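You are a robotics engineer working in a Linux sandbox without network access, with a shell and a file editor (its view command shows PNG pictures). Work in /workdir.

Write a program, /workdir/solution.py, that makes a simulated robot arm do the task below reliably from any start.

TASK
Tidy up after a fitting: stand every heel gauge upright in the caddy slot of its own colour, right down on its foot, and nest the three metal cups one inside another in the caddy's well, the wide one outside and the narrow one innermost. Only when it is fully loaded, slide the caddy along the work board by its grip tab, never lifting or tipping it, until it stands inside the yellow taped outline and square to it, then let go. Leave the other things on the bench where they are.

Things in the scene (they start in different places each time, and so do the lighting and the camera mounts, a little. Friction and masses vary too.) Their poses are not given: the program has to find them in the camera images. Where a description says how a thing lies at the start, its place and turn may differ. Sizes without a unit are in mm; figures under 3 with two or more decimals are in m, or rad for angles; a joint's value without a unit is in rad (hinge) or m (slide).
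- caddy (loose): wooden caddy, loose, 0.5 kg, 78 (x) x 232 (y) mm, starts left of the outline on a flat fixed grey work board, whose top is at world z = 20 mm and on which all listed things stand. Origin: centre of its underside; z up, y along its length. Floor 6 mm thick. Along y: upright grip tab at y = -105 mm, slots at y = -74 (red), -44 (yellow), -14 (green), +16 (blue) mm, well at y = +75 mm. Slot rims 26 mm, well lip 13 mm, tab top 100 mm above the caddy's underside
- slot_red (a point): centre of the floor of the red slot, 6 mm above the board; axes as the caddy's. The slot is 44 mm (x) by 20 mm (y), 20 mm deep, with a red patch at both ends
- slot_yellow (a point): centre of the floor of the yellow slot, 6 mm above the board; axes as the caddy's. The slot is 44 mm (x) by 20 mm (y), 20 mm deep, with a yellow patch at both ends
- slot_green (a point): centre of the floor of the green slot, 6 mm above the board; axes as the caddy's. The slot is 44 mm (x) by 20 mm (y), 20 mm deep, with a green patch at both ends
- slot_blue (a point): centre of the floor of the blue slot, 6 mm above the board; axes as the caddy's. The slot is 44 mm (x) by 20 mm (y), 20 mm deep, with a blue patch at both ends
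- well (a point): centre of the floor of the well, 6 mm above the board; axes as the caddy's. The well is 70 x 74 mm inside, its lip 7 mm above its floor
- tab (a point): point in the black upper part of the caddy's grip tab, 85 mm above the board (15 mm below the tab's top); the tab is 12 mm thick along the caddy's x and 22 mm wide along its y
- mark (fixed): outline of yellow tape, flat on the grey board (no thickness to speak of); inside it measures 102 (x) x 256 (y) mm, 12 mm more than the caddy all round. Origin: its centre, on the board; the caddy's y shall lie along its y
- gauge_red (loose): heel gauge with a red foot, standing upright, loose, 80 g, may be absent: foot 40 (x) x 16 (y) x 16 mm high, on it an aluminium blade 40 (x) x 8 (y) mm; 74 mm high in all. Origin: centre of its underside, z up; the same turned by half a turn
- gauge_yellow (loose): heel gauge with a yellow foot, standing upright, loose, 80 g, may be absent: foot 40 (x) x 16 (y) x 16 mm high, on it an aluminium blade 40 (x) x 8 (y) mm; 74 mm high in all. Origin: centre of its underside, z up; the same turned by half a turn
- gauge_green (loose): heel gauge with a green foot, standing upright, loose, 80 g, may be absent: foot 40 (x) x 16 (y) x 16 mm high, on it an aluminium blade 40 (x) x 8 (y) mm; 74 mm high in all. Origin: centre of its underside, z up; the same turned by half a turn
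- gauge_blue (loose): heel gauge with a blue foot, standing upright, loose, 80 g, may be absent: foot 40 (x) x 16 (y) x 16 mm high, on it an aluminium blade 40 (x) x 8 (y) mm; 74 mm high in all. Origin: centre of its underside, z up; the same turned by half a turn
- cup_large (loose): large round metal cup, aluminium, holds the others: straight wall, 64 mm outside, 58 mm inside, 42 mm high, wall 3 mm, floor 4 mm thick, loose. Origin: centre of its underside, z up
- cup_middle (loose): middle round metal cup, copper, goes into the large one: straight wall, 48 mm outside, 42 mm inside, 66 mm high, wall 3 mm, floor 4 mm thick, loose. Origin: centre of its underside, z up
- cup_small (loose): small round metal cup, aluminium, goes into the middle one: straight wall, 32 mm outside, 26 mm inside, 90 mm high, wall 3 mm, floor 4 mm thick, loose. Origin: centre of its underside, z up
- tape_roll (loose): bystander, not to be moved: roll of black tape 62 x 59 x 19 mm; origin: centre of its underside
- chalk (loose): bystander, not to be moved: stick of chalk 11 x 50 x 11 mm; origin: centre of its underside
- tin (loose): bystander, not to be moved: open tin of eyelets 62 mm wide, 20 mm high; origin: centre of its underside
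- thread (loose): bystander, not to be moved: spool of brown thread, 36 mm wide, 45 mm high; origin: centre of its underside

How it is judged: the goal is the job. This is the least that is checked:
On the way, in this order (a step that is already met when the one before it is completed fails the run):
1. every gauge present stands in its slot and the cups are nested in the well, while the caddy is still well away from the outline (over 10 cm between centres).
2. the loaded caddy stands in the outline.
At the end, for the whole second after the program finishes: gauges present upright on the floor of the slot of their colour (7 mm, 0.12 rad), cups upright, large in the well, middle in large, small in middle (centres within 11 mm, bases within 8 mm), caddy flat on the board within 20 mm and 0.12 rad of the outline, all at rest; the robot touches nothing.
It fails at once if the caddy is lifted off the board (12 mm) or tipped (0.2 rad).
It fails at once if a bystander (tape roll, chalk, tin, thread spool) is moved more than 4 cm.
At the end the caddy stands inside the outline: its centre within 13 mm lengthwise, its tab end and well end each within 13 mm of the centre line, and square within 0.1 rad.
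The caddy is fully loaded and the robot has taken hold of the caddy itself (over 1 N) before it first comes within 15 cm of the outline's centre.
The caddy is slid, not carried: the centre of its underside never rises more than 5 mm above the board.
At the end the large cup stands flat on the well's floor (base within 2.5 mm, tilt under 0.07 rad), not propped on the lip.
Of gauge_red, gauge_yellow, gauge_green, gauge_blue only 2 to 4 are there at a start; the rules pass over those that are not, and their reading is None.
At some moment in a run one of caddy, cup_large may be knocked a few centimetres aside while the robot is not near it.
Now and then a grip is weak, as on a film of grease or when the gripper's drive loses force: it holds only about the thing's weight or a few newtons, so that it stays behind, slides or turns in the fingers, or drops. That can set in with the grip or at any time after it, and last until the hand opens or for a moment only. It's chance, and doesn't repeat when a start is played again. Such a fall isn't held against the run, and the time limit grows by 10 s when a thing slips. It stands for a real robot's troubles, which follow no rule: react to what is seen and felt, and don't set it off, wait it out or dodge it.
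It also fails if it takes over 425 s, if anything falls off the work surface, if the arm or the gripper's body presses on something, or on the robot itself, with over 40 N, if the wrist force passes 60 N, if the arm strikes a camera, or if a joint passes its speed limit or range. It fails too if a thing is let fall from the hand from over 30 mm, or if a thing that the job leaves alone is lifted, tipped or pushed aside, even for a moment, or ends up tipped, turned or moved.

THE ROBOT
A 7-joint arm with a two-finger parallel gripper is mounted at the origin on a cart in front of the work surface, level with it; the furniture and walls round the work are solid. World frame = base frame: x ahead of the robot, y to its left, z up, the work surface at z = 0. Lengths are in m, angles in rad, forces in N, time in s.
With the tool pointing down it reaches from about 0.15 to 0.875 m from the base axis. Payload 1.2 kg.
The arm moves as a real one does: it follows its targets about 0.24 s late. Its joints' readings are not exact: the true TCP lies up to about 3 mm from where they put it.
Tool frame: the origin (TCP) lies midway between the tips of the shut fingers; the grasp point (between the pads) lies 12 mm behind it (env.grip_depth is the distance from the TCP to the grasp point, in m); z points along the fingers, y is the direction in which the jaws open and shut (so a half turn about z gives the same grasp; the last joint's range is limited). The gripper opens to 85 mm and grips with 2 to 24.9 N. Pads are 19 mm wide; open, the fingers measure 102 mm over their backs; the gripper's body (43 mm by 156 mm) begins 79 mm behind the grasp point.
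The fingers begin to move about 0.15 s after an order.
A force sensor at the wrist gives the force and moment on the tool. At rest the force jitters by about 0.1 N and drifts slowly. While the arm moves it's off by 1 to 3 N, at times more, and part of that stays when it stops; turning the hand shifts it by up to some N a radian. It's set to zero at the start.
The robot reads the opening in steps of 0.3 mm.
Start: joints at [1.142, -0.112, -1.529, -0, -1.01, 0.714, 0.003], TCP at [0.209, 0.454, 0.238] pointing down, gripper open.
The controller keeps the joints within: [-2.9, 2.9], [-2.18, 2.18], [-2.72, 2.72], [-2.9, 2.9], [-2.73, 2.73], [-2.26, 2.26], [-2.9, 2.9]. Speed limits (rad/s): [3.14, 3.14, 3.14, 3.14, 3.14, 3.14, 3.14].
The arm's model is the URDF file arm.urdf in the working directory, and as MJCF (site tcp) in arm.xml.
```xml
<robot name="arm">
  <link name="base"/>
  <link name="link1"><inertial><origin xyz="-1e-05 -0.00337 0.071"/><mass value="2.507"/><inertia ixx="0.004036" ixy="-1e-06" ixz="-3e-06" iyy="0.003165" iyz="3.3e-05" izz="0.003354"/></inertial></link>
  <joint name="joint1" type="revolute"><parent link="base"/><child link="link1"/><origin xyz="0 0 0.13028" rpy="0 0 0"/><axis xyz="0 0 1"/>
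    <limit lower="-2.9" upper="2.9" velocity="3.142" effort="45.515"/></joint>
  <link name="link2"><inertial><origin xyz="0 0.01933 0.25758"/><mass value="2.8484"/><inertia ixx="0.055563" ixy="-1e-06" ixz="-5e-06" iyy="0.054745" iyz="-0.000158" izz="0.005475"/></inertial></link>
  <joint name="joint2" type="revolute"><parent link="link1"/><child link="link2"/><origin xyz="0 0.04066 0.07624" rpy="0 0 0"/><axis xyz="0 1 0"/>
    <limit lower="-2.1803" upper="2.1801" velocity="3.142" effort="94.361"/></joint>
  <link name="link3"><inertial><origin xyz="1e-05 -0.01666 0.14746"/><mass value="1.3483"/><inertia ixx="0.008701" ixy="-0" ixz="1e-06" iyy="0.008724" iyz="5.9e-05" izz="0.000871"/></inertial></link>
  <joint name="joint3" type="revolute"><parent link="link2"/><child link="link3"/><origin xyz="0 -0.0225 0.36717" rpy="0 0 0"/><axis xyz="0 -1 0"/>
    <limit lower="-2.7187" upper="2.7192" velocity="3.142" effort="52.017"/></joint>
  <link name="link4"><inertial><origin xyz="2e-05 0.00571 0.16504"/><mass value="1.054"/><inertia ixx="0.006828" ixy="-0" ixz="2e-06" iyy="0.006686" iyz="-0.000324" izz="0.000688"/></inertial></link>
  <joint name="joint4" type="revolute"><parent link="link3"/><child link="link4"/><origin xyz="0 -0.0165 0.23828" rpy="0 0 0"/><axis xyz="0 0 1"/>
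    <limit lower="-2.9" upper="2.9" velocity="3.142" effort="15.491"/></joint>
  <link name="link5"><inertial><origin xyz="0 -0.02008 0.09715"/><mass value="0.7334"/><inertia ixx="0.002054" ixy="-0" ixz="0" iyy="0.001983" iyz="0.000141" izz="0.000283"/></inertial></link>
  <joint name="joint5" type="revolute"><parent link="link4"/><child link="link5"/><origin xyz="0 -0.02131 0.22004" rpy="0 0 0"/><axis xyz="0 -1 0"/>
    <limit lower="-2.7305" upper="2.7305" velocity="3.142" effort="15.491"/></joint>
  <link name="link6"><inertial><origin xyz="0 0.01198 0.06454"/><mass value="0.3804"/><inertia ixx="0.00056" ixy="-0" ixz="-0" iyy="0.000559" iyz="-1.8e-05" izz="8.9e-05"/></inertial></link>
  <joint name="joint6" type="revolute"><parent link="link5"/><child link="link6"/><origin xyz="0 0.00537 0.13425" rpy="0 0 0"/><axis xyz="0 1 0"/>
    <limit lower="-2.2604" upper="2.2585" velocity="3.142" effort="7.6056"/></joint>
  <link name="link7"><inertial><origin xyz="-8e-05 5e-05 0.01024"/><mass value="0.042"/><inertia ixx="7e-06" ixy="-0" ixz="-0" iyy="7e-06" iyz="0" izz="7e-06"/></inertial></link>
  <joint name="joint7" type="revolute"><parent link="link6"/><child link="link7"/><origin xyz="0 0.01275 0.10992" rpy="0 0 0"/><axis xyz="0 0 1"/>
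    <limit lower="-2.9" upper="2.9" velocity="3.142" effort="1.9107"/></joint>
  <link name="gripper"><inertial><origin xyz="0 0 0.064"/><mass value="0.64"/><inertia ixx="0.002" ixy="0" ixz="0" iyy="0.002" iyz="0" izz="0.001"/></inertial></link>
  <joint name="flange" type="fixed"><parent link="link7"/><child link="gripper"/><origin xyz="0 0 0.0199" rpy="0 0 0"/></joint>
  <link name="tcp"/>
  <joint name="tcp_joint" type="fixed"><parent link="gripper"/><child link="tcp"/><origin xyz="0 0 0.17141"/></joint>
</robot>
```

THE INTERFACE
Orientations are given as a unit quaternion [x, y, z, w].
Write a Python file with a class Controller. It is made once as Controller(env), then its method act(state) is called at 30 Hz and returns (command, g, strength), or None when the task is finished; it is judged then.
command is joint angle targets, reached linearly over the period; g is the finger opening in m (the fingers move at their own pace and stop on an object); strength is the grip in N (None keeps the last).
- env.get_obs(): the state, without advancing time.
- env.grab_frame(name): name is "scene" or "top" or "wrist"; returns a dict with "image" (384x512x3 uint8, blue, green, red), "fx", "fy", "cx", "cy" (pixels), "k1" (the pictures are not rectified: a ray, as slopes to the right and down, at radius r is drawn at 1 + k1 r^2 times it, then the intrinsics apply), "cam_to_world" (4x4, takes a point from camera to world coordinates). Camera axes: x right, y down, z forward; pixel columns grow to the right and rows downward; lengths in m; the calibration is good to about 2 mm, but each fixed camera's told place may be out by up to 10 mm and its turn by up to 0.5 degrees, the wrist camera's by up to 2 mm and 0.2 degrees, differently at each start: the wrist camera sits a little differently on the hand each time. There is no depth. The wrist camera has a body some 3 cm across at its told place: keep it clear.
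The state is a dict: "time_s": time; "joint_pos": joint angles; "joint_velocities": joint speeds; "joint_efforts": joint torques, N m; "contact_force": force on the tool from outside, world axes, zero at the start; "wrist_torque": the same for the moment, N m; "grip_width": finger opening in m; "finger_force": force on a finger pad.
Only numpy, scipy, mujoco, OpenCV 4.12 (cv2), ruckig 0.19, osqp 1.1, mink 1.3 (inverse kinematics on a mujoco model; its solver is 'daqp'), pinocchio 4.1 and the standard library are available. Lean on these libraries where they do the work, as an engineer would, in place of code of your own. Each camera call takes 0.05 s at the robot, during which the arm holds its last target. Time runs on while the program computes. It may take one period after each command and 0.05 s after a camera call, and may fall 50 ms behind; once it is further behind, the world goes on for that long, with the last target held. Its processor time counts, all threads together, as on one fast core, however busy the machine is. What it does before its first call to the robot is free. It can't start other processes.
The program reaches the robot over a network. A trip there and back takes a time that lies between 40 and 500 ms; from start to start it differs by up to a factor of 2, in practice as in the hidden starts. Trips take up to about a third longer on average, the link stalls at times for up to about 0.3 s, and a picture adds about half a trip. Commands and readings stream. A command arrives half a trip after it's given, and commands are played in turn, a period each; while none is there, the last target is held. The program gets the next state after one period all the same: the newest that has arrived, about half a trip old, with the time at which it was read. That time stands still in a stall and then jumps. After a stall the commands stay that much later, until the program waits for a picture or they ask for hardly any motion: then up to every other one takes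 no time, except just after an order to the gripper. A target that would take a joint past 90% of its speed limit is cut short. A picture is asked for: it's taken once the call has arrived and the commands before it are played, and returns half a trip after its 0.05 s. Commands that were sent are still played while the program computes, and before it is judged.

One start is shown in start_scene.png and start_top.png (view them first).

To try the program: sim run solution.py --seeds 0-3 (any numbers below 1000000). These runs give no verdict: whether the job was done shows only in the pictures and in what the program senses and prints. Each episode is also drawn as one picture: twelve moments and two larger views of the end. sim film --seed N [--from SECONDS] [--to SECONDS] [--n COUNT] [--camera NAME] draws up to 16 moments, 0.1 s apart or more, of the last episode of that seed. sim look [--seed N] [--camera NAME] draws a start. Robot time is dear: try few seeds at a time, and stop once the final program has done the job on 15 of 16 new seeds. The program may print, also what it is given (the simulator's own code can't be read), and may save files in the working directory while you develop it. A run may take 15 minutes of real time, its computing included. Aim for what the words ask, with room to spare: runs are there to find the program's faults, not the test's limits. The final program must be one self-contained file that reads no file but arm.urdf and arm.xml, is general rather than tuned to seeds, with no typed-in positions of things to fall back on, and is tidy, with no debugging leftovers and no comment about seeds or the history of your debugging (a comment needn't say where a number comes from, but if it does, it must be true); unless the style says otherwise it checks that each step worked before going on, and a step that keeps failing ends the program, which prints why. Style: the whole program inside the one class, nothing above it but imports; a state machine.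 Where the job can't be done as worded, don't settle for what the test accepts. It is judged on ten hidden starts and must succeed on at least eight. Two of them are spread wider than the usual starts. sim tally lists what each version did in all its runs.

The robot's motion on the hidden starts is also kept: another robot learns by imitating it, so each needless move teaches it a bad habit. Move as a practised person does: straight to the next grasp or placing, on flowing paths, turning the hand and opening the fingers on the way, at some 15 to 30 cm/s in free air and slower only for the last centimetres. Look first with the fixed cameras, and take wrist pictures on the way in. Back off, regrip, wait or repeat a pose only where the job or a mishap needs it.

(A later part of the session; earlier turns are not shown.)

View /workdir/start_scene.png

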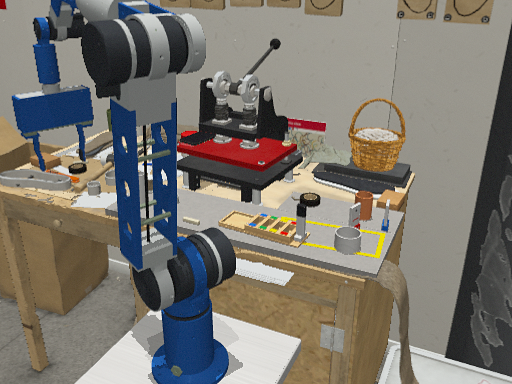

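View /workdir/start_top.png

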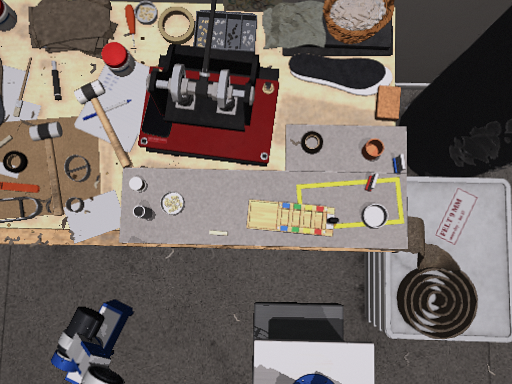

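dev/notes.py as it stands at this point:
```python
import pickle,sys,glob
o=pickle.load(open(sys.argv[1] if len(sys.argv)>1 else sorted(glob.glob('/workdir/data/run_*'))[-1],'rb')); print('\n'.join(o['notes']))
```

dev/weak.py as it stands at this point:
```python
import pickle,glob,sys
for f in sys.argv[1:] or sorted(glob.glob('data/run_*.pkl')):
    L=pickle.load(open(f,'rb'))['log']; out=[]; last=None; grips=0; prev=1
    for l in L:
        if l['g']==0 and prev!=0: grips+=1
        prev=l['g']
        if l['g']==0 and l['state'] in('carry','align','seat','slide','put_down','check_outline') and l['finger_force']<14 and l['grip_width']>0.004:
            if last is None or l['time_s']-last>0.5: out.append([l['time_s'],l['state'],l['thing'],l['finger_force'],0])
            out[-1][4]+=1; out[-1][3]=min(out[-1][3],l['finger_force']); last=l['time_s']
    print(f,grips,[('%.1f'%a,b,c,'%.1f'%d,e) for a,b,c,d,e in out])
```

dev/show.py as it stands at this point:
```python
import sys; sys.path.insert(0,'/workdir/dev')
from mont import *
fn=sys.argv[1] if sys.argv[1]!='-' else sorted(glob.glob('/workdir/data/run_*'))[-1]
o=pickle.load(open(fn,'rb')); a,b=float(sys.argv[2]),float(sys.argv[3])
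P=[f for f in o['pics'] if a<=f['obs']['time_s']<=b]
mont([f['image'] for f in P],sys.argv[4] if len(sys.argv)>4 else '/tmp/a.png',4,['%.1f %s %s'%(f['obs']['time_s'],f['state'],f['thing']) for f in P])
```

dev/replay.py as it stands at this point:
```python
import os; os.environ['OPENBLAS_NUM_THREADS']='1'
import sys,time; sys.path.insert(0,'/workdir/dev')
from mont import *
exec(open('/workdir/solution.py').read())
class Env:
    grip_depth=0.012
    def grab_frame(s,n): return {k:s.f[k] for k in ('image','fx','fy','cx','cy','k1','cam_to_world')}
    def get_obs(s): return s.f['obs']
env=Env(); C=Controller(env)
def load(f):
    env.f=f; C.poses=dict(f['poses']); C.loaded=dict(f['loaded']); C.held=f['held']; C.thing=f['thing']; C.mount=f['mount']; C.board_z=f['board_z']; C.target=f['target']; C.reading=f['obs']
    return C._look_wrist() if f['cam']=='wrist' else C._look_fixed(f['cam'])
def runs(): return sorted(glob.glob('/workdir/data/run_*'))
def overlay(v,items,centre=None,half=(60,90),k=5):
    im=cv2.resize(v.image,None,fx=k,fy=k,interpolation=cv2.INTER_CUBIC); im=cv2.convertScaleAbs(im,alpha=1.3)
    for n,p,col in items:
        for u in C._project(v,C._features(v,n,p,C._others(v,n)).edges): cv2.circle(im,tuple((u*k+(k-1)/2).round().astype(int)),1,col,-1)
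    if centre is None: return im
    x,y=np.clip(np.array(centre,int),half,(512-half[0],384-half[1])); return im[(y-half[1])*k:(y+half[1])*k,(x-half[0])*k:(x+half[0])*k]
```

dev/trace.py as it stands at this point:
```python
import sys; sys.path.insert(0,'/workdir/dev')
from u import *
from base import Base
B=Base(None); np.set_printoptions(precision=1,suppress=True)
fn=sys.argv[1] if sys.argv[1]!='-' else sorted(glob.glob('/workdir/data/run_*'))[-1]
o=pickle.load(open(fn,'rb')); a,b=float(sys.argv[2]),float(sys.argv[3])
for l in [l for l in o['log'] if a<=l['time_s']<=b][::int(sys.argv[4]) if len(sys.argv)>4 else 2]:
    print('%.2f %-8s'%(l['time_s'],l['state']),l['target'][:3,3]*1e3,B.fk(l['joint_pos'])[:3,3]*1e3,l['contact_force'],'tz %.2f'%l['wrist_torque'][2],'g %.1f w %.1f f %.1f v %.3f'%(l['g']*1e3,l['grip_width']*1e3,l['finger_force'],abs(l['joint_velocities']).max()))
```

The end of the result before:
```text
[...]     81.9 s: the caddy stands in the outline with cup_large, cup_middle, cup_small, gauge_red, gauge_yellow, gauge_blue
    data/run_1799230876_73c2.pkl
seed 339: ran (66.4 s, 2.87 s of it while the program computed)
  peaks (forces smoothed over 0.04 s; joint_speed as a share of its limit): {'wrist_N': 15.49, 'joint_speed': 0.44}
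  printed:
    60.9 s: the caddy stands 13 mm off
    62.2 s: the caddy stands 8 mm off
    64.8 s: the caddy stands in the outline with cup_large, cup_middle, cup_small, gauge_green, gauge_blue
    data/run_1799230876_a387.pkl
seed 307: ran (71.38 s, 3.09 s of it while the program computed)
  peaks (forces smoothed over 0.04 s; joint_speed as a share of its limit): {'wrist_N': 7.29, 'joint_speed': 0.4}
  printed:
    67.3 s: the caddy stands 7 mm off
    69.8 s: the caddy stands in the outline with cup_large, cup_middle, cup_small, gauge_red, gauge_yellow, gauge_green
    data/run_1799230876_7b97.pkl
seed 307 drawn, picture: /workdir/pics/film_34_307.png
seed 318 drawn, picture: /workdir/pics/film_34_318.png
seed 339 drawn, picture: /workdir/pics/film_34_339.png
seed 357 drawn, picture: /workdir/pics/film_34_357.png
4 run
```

```bash
cd /workdir && python dev/notes.py data/run_1799230876_73c2.pkl | awk '$1>19&&$1<24||$1>46'| cut -c1-150; for r in 769b a387 7b97; do echo; python dev/notes.py data/run_1799230876_$r.pkl | tail -8; done; python dev/weak.py data/run_1799230876*; cat > dev/ends.py <<'E'
import cv2,sys,glob,os,numpy as np
ims=[]
for s in sys.argv[1:]:
    f=max(glob.glob(f'/workdir/pics/film_*_{s}.png'),key=os.path.getmtime); im=cv2.imread(f)[675:]
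    im=np.hstack([im[:,60:540],cv2.resize(im[120:345,820:1090],None,fx=2,fy=2,interpolation=cv2.INTER_CUBIC)]); cv2.putText(im,s,(10,440),0,1,(255,0,255),2); ims.append(im)
if len(ims)%2: ims.append(ims[0]*0)
cv2.imwrite('/tmp/e.png',np.vstack([np.hstack(ims[i:i+2]) for i in range(0,len(ims),2)]))
E
python dev/ends.py 318 357 339 307; python dev/show.py data/run_1799230876_73c2.pkl 48 84
```

View /tmp/e.png

View /tmp/a.png

```text
 21.32    sup cup_middle 0.74 [500.4 265.  109.8] yaw 0.265 up 0.999
 21.32    sup cup_middle 0.90 [500.6 265.  110.2] yaw 0.265 up 1.000
 21.32    sup cup_middle 0.90 [500.6 265.  110.2] yaw 0.265 up 1.000
 21.32    held [ 0.  0. 45.] -> [ 0.8  2.8 45.3] pitch 0.000
 21.32    sup caddy 0.22 [521.6 184.8  19.1] yaw 0.267 up 1.000
 21.32    sup caddy 0.96 [529.6 156.4  20.2] yaw 0.266 up 1.000
 21.32    sup cup_large 0.84 [509.3 230.5  23. ] yaw 0.266 up 1.000
 21.32 carry cup_middle cpu 0.29
 22.82    sup cup_middle 0.90 [510.8 228.3  95.9] yaw 0.259 up 1.000
 22.82    sup cup_middle 0.90 [510.7 228.4  95.7] yaw 0.259 up 1.000
 22.82    sup cup_middle 0.90 [510.8 228.3  95.9] yaw 0.259 up 1.000
 22.82    held [ 0.8  2.8 45.3] -> [ 0.9  2.8 45.3] pitch 0.000
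 22.82    sup caddy 0.95 [529.6 156.5  20.4] yaw 0.262 up 1.000
 22.82    sup cup_large 0.85 [510.5 231.2  24.3] yaw 0.262 up 1.000
 22.82 seat cup_middle cpu 0.15
 47.55    sup gauge_yellow 0.94 [ 486.9 -225.9   19.2] yaw 0.011 up 1.000
 47.55 grasp gauge_yellow cpu 0.06
 49.08 carry gauge_yellow cpu 0.01
 51.82    sup gauge_yellow 0.65 [539.3 108.4 148.9] yaw 0.185 up 1.000
 51.82    sup gauge_yellow 0.77 [539.2 108.9 150. ] yaw 0.254 up 1.000
 51.82    sup gauge_yellow 0.77 [539.2 108.9 150. ] yaw 0.254 up 1.000
 51.82    held [ 0.  0. 51.] -> [-0.1  2.5 49.9] pitch 0.000
 51.82    sup caddy 0.97 [529.5 157.1  19.3] yaw 0.264 up 1.000
 51.82    sup cup_large 0.97 [510.3 232.2  24.4] yaw 0.265 up 1.000
 51.82    sup gauge_red 0.85 [547.9  85.7  25.3] yaw 0.264 up 1.000
 51.82    sup gauge_red 0.85 [548.5  85.6  25.5] yaw 0.269 up 1.000
 51.82 seat gauge_yellow cpu 0.18
 54.34 reach gauge_blue cpu 0.00
 56.86    sup gauge_blue 0.97 [525.7 380.2  19.6] yaw -0.710 up 1.000
 56.86 grasp gauge_blue cpu 0.07
 58.43 carry gauge_blue cpu 0.00
 60.81    sup gauge_blue 0.79 [527.7 175.9 157.1] yaw 0.241 up 1.000
 60.81    sup gauge_blue 0.80 [527.6 175.8 156.9] yaw 0.241 up 1.000
 60.81    sup gauge_blue 0.80 [527.6 175.8 156.9] yaw 0.241 up 1.000
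 60.81    held [ 0.  0. 51.] -> [ 0.   2.4 50.3] pitch 0.000
 60.81    sup caddy 0.95 [529.7 156.4  19.3] yaw 0.265 up 1.000
 60.81    sup cup_large 0.97 [510.2 231.4  24.2] yaw 0.265 up 1.000
 60.81    sup gauge_red 0.92 [548.2  85.   25.3] yaw 0.265 up 1.000
 60.81    sup gauge_red 0.93 [548.   85.1  25.2] yaw 0.280 up 1.000
 60.81    sup gauge_yellow 0.89 [541.2 114.   25.3] yaw 0.265 up 1.000
 60.81    sup gauge_yellow 0.89 [540.5 114.1  25.3] yaw 0.280 up 1.000
 60.81 seat gauge_blue cpu 0.17
 63.36 reach_tab caddy cpu 0.00
 66.06    sup caddy 0.89 [533.4 155.7  19.2] yaw 0.262 up 1.000
 66.06    sup gauge_red 0.78 [551.8  84.2  25.2] yaw 0.262 up 1.000
 66.06    sup gauge_red 0.77 [551.9  81.4  30.6] yaw 0.266 up 1.000
 66.06    sup gauge_yellow 0.64 [548.3 110.7  27.6] yaw 0.262 up 0.952
 66.06    sup gauge_yellow 0.66 [548.3 111.8  27.6] yaw 0.253 up 0.952
 66.06    sup gauge_blue 0.85 [529.3 171.2  25.2] yaw 0.262 up 1.000
 66.06    sup gauge_blue 0.86 [526.3 170.9  25.2] yaw 0.295 up 0.998
 66.06 straighten gauge_yellow cpu 0.16
 71.66 reach_tab caddy cpu 0.00
 73.32    sup caddy 0.84 [533.8 156.4  18.9] yaw 0.257 up 1.000
 73.32    sup gauge_red 0.92 [551.9  83.9  24.9] yaw 0.257 up 1.000
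 73.32    sup gauge_red 0.81 [551.6  84.4  25.1] yaw 0.258 up 1.000
 73.32    sup gauge_blue 0.52 [528.9 176.4  24.9] yaw 0.257 up 1.000
 73.32    sup gauge_blue 0.25 [531.8 176.7  24.9] yaw 0.221 up 0.998
 73.32 grasp_tab caddy cpu 0.14
 74.97 slide caddy cpu 0.00
 78.16    sup caddy 0.80 [ 487.2 -103.1   19.9] yaw -0.091 up 1.000
 78.16 slide caddy cpu 0.10
 79.36    sup caddy 0.78 [ 484.5 -107.4   20.1] yaw -0.085 up 1.000
 79.36 slide caddy cpu 0.10
 80.47    sup caddy 0.81 [ 474.3 -110.3   19.7] yaw -0.075 up 1.000
 80.47 leave caddy cpu 0.10
 81.88 done caddy cpu 0.00

 63.25    sup gauge_yellow 0.94 [511.2 135.   24.5] yaw -0.244 up 1.000
 63.25    sup gauge_green 0.91 [518.3 164.6  24.4] yaw -0.246 up 1.000
 63.25    sup gauge_green 0.92 [518.1 164.7  24.4] yaw -0.253 up 1.000
 63.25 grasp_tab caddy cpu 0.14
 64.86 slide caddy cpu 0.00
 68.13    sup caddy 0.84 [495.3 -95.5  18.9] yaw -0.012 up 1.000
 68.13 leave caddy cpu 0.10
 69.51 done caddy cpu 0.00

 57.43 slide caddy cpu 0.02
 60.90    sup caddy 0.81 [470.9 -89.   20. ] yaw 0.030 up 1.000
 60.90 slide caddy cpu 0.09
 62.17    sup caddy 0.84 [475.2 -96.   20.2] yaw 0.023 up 1.000
 62.17 slide caddy cpu 0.11
 63.38    sup caddy 0.84 [481.1 -97.5  19.9] yaw 0.012 up 1.000
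 63.38 leave caddy cpu 0.10
 64.81 done caddy cpu 0.00

 62.25    sup gauge_green 0.86 [543.8 164.7  23.8] yaw 0.098 up 1.000
 62.25 grasp_tab caddy cpu 0.13
 63.88 slide caddy cpu 0.00
 67.35    sup caddy 0.91 [ 477.  -116.5   19.2] yaw 0.068 up 1.000
 67.35 slide caddy cpu 0.11
 68.47    sup caddy 0.90 [ 481.1 -105.8   19.2] yaw 0.081 up 1.000
 68.47 leave caddy cpu 0.09
 69.84 done caddy cpu 0.00
data/run_1799230876_73c2.pkl 8 []
data/run_1799230876_769b.pkl 7 []
data/run_1799230876_7b97.pkl 7 [('64.1', 'slide', 'caddy', '12.2', 13)]
data/run_1799230876_a387.pkl 6 []
```

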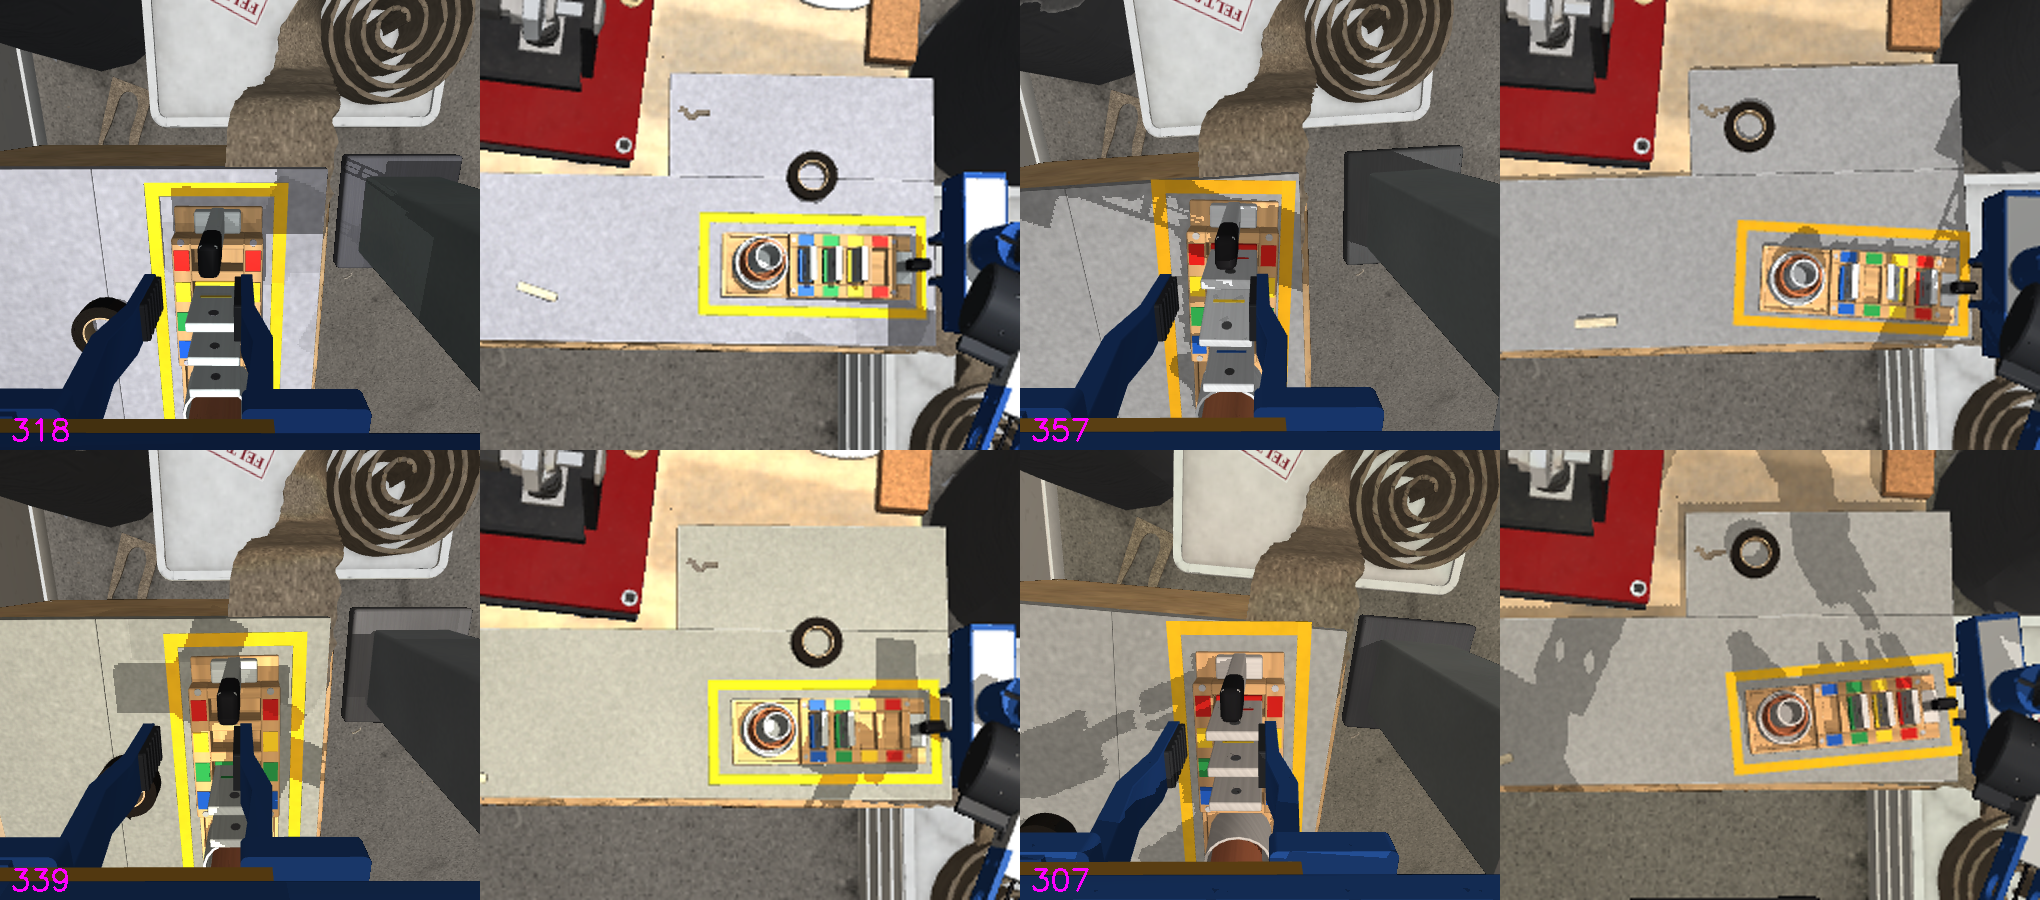

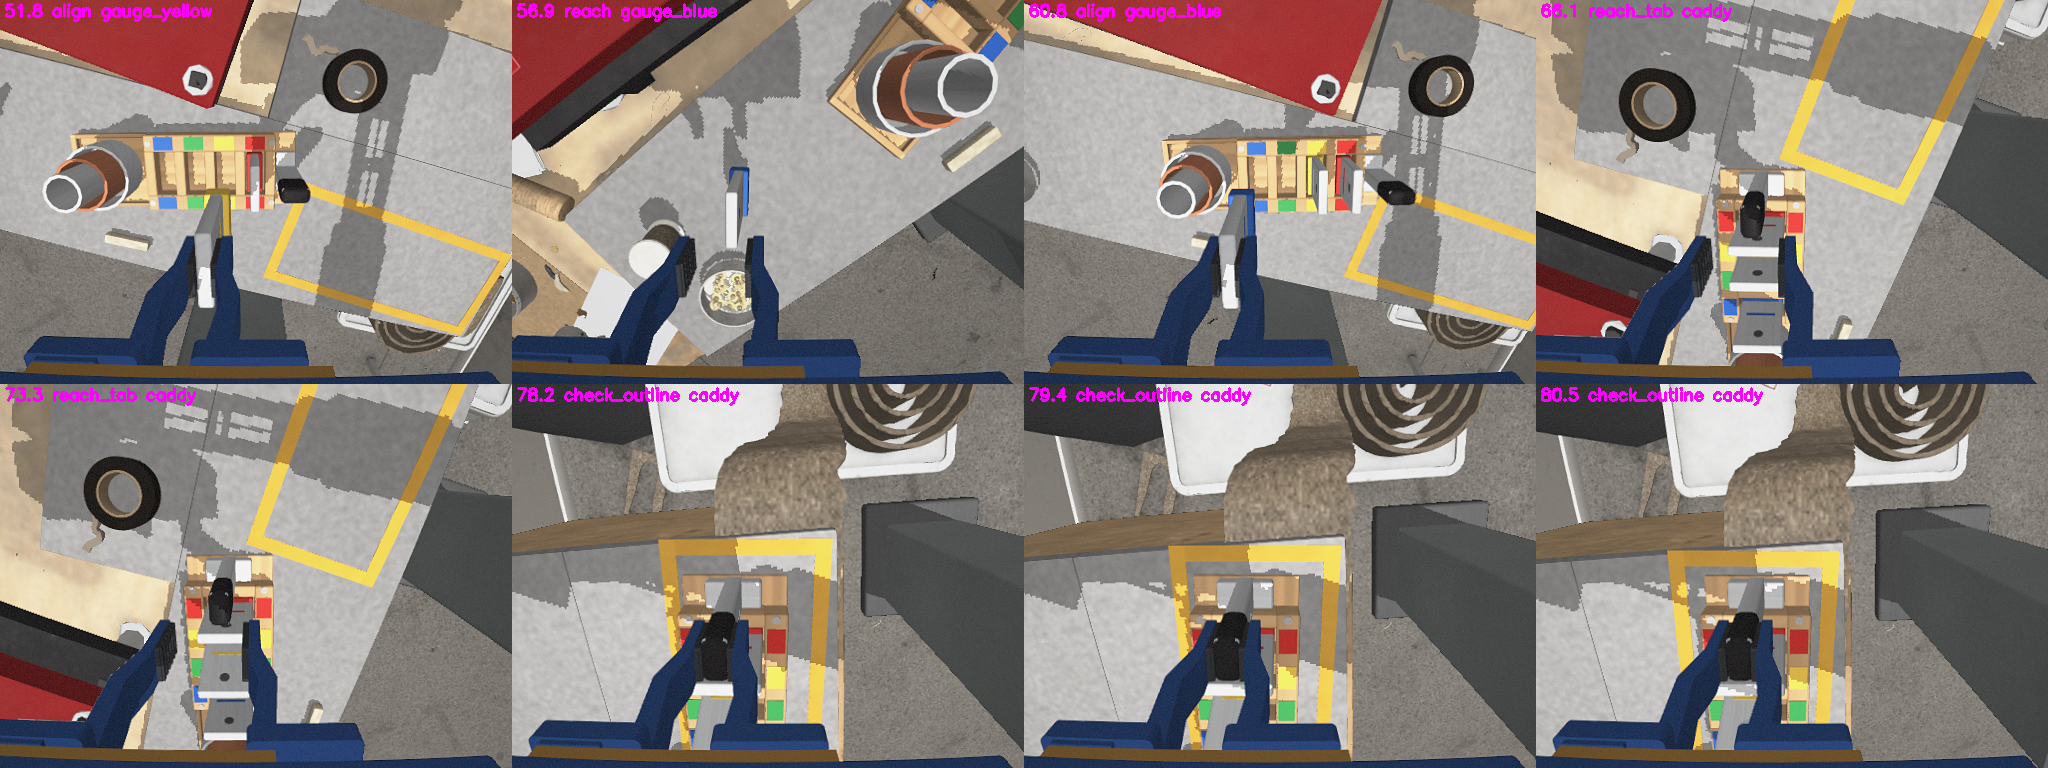

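```bash
cd /workdir && cat > dev/t_end.py <<'E'
import sys; sys.path.insert(0,'dev')
from replay import *
import glob
for f in sorted(glob.glob('data/run_*.pkl')):
    D=pickle.load(open(f,'rb')); P=[p for p in D['pics'] if p['state']=='check_outline']
    for p in P:
        v=load(p); L=[l for l in D['log'] if l['state']=='slide' and l['time_s']<p['obs']['time_s']]
        tab=C._tab_pose()
        cih=np.linalg.inv(tab)@C.poses['caddy']; m0=C.poses['mark']; exp=C._standing(v.hand@cih); C._put_caddy(exp); C._find_caddy(v); C._find_mark(v); m=C.poses['mark']; c=C.poses['caddy']
        r=lambda a,b:'%5.1f %5.1f %6.3f'%(*((a-b)[:2,3]*1e3),(C._yaw(a)-C._yaw(b)+3.14159)%6.28318-3.14159)
        print(f[-8:-4],'%5.1f'%p['obs']['time_s'],'hand-target',r(v.hand,p['target']),'| caddy-expected',r(c,exp),'| mark new-old',r(m,m0),'| caddy-mark',r(c,m),'| F',np.round(p['obs']['contact_force'],1))
E
python dev/t_end.py; python dev/trace.py data/run_1799230876_a387.pkl 57 63.5 6; python dev/trace.py data/run_1799230876_7b97.pkl 65 68.5 6
```

```text
e8de 111.9 hand-target  -0.5   4.2 -0.001 | caddy-expected  -0.6   0.1  0.004 | mark new-old   0.5   0.7  0.000 | caddy-mark  -1.5  -2.4  0.003 | F [-1.   0.3  8.3]
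896b 108.7 hand-target   0.2   4.6 -0.000 | caddy-expected  -0.6   0.5 -0.001 | mark new-old   0.6   0.6  0.000 | caddy-mark  -2.6  -1.1 -0.001 | F [3.5 3.5 7.8]
8a52  91.6 hand-target   4.1   4.8 -0.005 | caddy-expected   0.5   0.1 -0.001 | mark new-old   0.9   0.1  0.001 | caddy-mark   3.7  -0.7 -0.014 | F [2.2 3.7 5.5]
8a52  92.7 hand-target   3.9   0.2 -0.011 | caddy-expected   0.7   0.4 -0.003 | mark new-old  -0.0   0.0  0.000 | caddy-mark   2.1  -2.8 -0.009 | F [2.8 2.3 5. ]
73c2  78.2 hand-target   6.0   7.1 -0.004 | caddy-expected   2.0  -0.5 -0.003 | mark new-old   0.5  -0.5  0.001 | caddy-mark   9.3   2.1 -0.011 | F [4.1 0.7 6.8]
73c2  79.4 hand-target   9.7   4.7 -0.011 | caddy-expected   2.2  -0.2 -0.000 | mark new-old   0.0  -0.0  0.000 | caddy-mark   6.5  -2.3 -0.005 | F [ 5.4 -0.1  5.9]
73c2  80.5 hand-target   4.3  -0.8 -0.002 | caddy-expected   3.5   0.0 -0.003 | mark new-old   0.0  -0.0  0.000 | caddy-mark  -3.7  -5.0  0.004 | F [ 5.7 -2.5  3. ]
769b  68.1 hand-target  -0.5   5.6 -0.002 | caddy-expected  -0.1   0.2  0.001 | mark new-old   1.5   1.3 -0.002 | caddy-mark  -1.6  -1.3 -0.001 | F [-1.5  5.3  8.3]
7b97  67.3 hand-target  -0.4  -1.1 -0.002 | caddy-expected  -0.8   0.7 -0.006 | mark new-old   0.2   1.1  0.001 | caddy-mark  -4.2  -7.8 -0.009 | F [-0.1 -2.6 -5.2]
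7b97  68.5 hand-target   0.8  -0.3  0.005 | caddy-expected  -1.1   0.4 -0.004 | mark new-old   0.0  -0.1 -0.000 | caddy-mark  -0.1   3.0  0.004 | F [-0.  -2.2 -5.7]
a387  60.9 hand-target  -5.9  10.7  0.019 | caddy-expected   0.9  -0.4  0.006 | mark new-old   0.2   0.3  0.001 | caddy-mark -10.0   5.2  0.023 | F [0.4 3.6 9.3]
a387  62.2 hand-target -12.3   6.5  0.023 | caddy-expected   0.4  -0.1  0.012 | mark new-old   0.1   0.0 -0.001 | caddy-mark  -5.8  -1.9  0.017 | F [-3.1  1.5 12.3]
a387  63.4 hand-target -12.0   1.8  0.017 | caddy-expected  -0.4   0.6  0.010 | mark new-old   0.0   0.1 -0.000 | caddy-mark  -0.0  -3.4  0.007 | F [-2.2 -0.5  8.4]
57.01 grasp_tab [561.8  -7.9  92.8] [561.5  -8.   97. ] [ 1.4 -0.5 -0.9] tz 0.07 g 0.0 w 36.0 f 0.0 v 0.050
57.20 grasp_tab [561.8  -7.9  92.8] [562.   -8.   93.9] [ 1.  -1.5  0. ] tz 0.05 g 0.0 w 35.2 f 0.0 v 0.013
57.39 grasp_tab [561.8  -7.9  92.8] [562.   -8.   93.2] [ 1.9 -1.1 -0. ] tz 0.04 g 0.0 w 13.4 f 1.0 v 0.152
57.59 slide    [556.1  -7.9  92.8] [561.5  -8.1  93.2] [ 0.4 -1.2  1.4] tz 0.06 g 0.0 w 12.0 f 24.9 v 0.004
57.79 slide    [537.9  -7.9  92.8] [561.5  -8.1  93.2] [-0.1 -1.   1.9] tz 0.05 g 0.0 w 12.0 f 24.9 v 0.002
58.00 slide    [519.3  -7.9  92.8] [561.5  -8.1  93.1] [-0.1 -1.1  6.5] tz 0.05 g 0.0 w 12.0 f 24.9 v 0.048
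58.20 slide    [500.6  -7.9  92.8] [557.6  -8.6  93.7] [ 3.4 -2.7  5. ] tz 0.05 g 0.0 w 12.0 f 25.0 v 0.342
58.40 slide    [483.2 -15.   92.8] [539.4  -8.   93.6] [ 4.4 -1.1  5. ] tz -0.25 g 0.0 w 12.0 f 25.0 v 0.240
58.59 slide    [479.3 -37.8  92.8] [518.6  -8.   93.4] [ 4.4 -2.3  3.8] tz -0.23 g 0.0 w 12.0 f 25.0 v 0.237
58.81 slide    [479.3 -61.8  92.8] [495.8  -8.6  93.1] [ 2.7 -0.9  3.7] tz -0.18 g 0.0 w 12.0 f 25.0 v 0.223
59.00 slide    [479.3 -85.8  92.8] [482.2 -17.9  93.1] [2.7 2.1 5.6] tz 0.01 g 0.0 w 12.0 f 24.9 v 0.205
59.20 slide    [ 479.3 -109.8   92.8] [476.7 -39.1  93.1] [-0.5  3.8  6.9] tz 0.08 g 0.0 w 12.0 f 24.9 v 0.236
59.39 slide    [ 479.3 -133.8   92.8] [474.9 -61.   93.1] [0.7 4.4 9.9] tz 0.08 g 0.0 w 12.0 f 24.9 v 0.240
59.61 slide    [ 479.3 -157.8   92.8] [474.4 -86.5  93.1] [ 0.1  2.5 10. ] tz 0.09 g 0.0 w 12.0 f 24.9 v 0.241
59.77 slide    [ 479.3 -181.8   92.8] [ 474.4 -106.2   93.1] [0.9 3.3 8.9] tz 0.08 g 0.0 w 12.0 f 24.9 v 0.236
60.01 slide    [ 479.3 -202.    92.8] [ 474.2 -133.8   93.1] [ 0.7  3.7 10.1] tz 0.09 g 0.0 w 12.0 f 25.0 v 0.232
60.20 slide    [ 479.3 -204.9   92.8] [ 473.9 -152.1   93.1] [0.4 3.7 9.7] tz 0.10 g 0.0 w 12.0 f 25.0 v 0.188
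60.39 slide    [ 479.3 -204.9   92.8] [ 473.3 -171.4   93.1] [-1.3  3.3  9.9] tz 0.14 g 0.0 w 12.0 f 25.1 v 0.202
61.18 slide    [ 484.2 -207.7   92.8] [ 473.4 -197.1   93.1] [0.4 3.4 9.5] tz 0.12 g 0.0 w 12.0 f 25.0 v 0.003
61.38 slide    [ 489.1 -207.8   92.8] [ 473.4 -197.2   93.1] [0.4 3.7 9.6] tz 0.11 g 0.0 w 12.0 f 25.0 v 0.003
61.58 slide    [ 489.2 -207.8   92.8] [ 473.5 -197.6   93.1] [-1.5  3.6 11.4] tz 0.20 g 0.0 w 12.0 f 25.1 v 0.027
62.35 slide    [ 490.3 -206.4   92.8] [ 477.9 -201.8   93.1] [-3.1  1.3 12.2] tz 0.33 g 0.0 w 12.0 f 25.1 v 0.003
62.57 slide    [ 493.3 -204.6   92.8] [ 477.9 -201.8   93.1] [-3.2  1.5 12.3] tz 0.34 g 0.0 w 12.0 f 25.1 v 0.001
62.76 slide    [ 493.7 -204.6   92.8] [ 477.9 -201.8   93.1] [-3.6  1.1 12.7] tz 0.35 g 0.0 w 12.0 f 25.1 v 0.011
65.01 slide    [524.4 -46.   91.3] [536.3  13.8  90.1] [ 1.6 -1.3 -2.4] tz -0.02 g 0.0 w 12.0 f 24.8 v 0.227
65.21 slide    [519.3 -70.   91.3] [531.1 -10.4  90.1] [ 0.6 -1.4 -4.1] tz -0.02 g 0.0 w 12.0 f 24.8 v 0.225
65.41 slide    [514.2 -94.   91.3] [526.1 -34.2  90.2] [ 0.8 -1.8 -4.9] tz 0.00 g 0.0 w 12.0 f 24.8 v 0.226
65.61 slide    [ 509.  -118.    91.3] [521.4 -58.1  90.7] [ 0.6 -1.5 -6.1] tz -0.00 g 0.0 w 12.0 f 24.8 v 0.228
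65.81 slide    [ 503.9 -142.    91.3] [516.5 -81.9  90.9] [ 0.6 -0.8 -5.6] tz -0.02 g 0.0 w 12.0 f 24.8 v 0.232
65.98 slide    [ 498.8 -166.    91.3] [ 512.2 -102.8   91.1] [-0.8 -0.7 -4.5] tz -0.01 g 0.0 w 12.0 f 24.8 v 0.233
66.21 slide    [ 493.7 -190.    91.3] [ 506.1 -129.6   91.1] [ 0.7 -2.  -6.3] tz -0.01 g 0.0 w 12.0 f 24.8 v 0.234
66.41 slide    [ 488.6 -213.    91.3] [ 499.6 -153.    90.5] [ 0.9 -0.4 -5.9] tz -0.02 g 0.0 w 12.0 f 24.8 v 0.235
66.61 slide    [ 486.2 -220.6   91.3] [ 495.6 -177.4   90.9] [-0.1 -0.5 -5.9] tz -0.01 g 0.0 w 12.0 f 24.8 v 0.231
66.73 slide    [ 486.2 -220.6   91.3] [ 492.8 -192.5   91. ] [ 0.2 -1.5 -5.2] tz -0.01 g 0.0 w 12.0 f 24.8 v 0.226
67.58 slide    [ 487.8 -217.5   91.3] [ 486.1 -221.6   91.5] [ 0.1 -3.  -4.9] tz 0.02 g 0.0 w 12.0 f 24.8 v 0.004
67.78 slide    [ 490.3 -210.8   91.3] [ 486.4 -221.    91.5] [ 0.1 -2.9 -5.1] tz 0.01 g 0.0 w 12.0 f 24.8 v 0.003
67.99 slide    [ 490.4 -210.7   91.3] [ 486.8 -220.3   91.5] [ 0.2 -3.6 -4.2] tz 0.02 g 0.0 w 12.0 f 24.8 v 0.040
```

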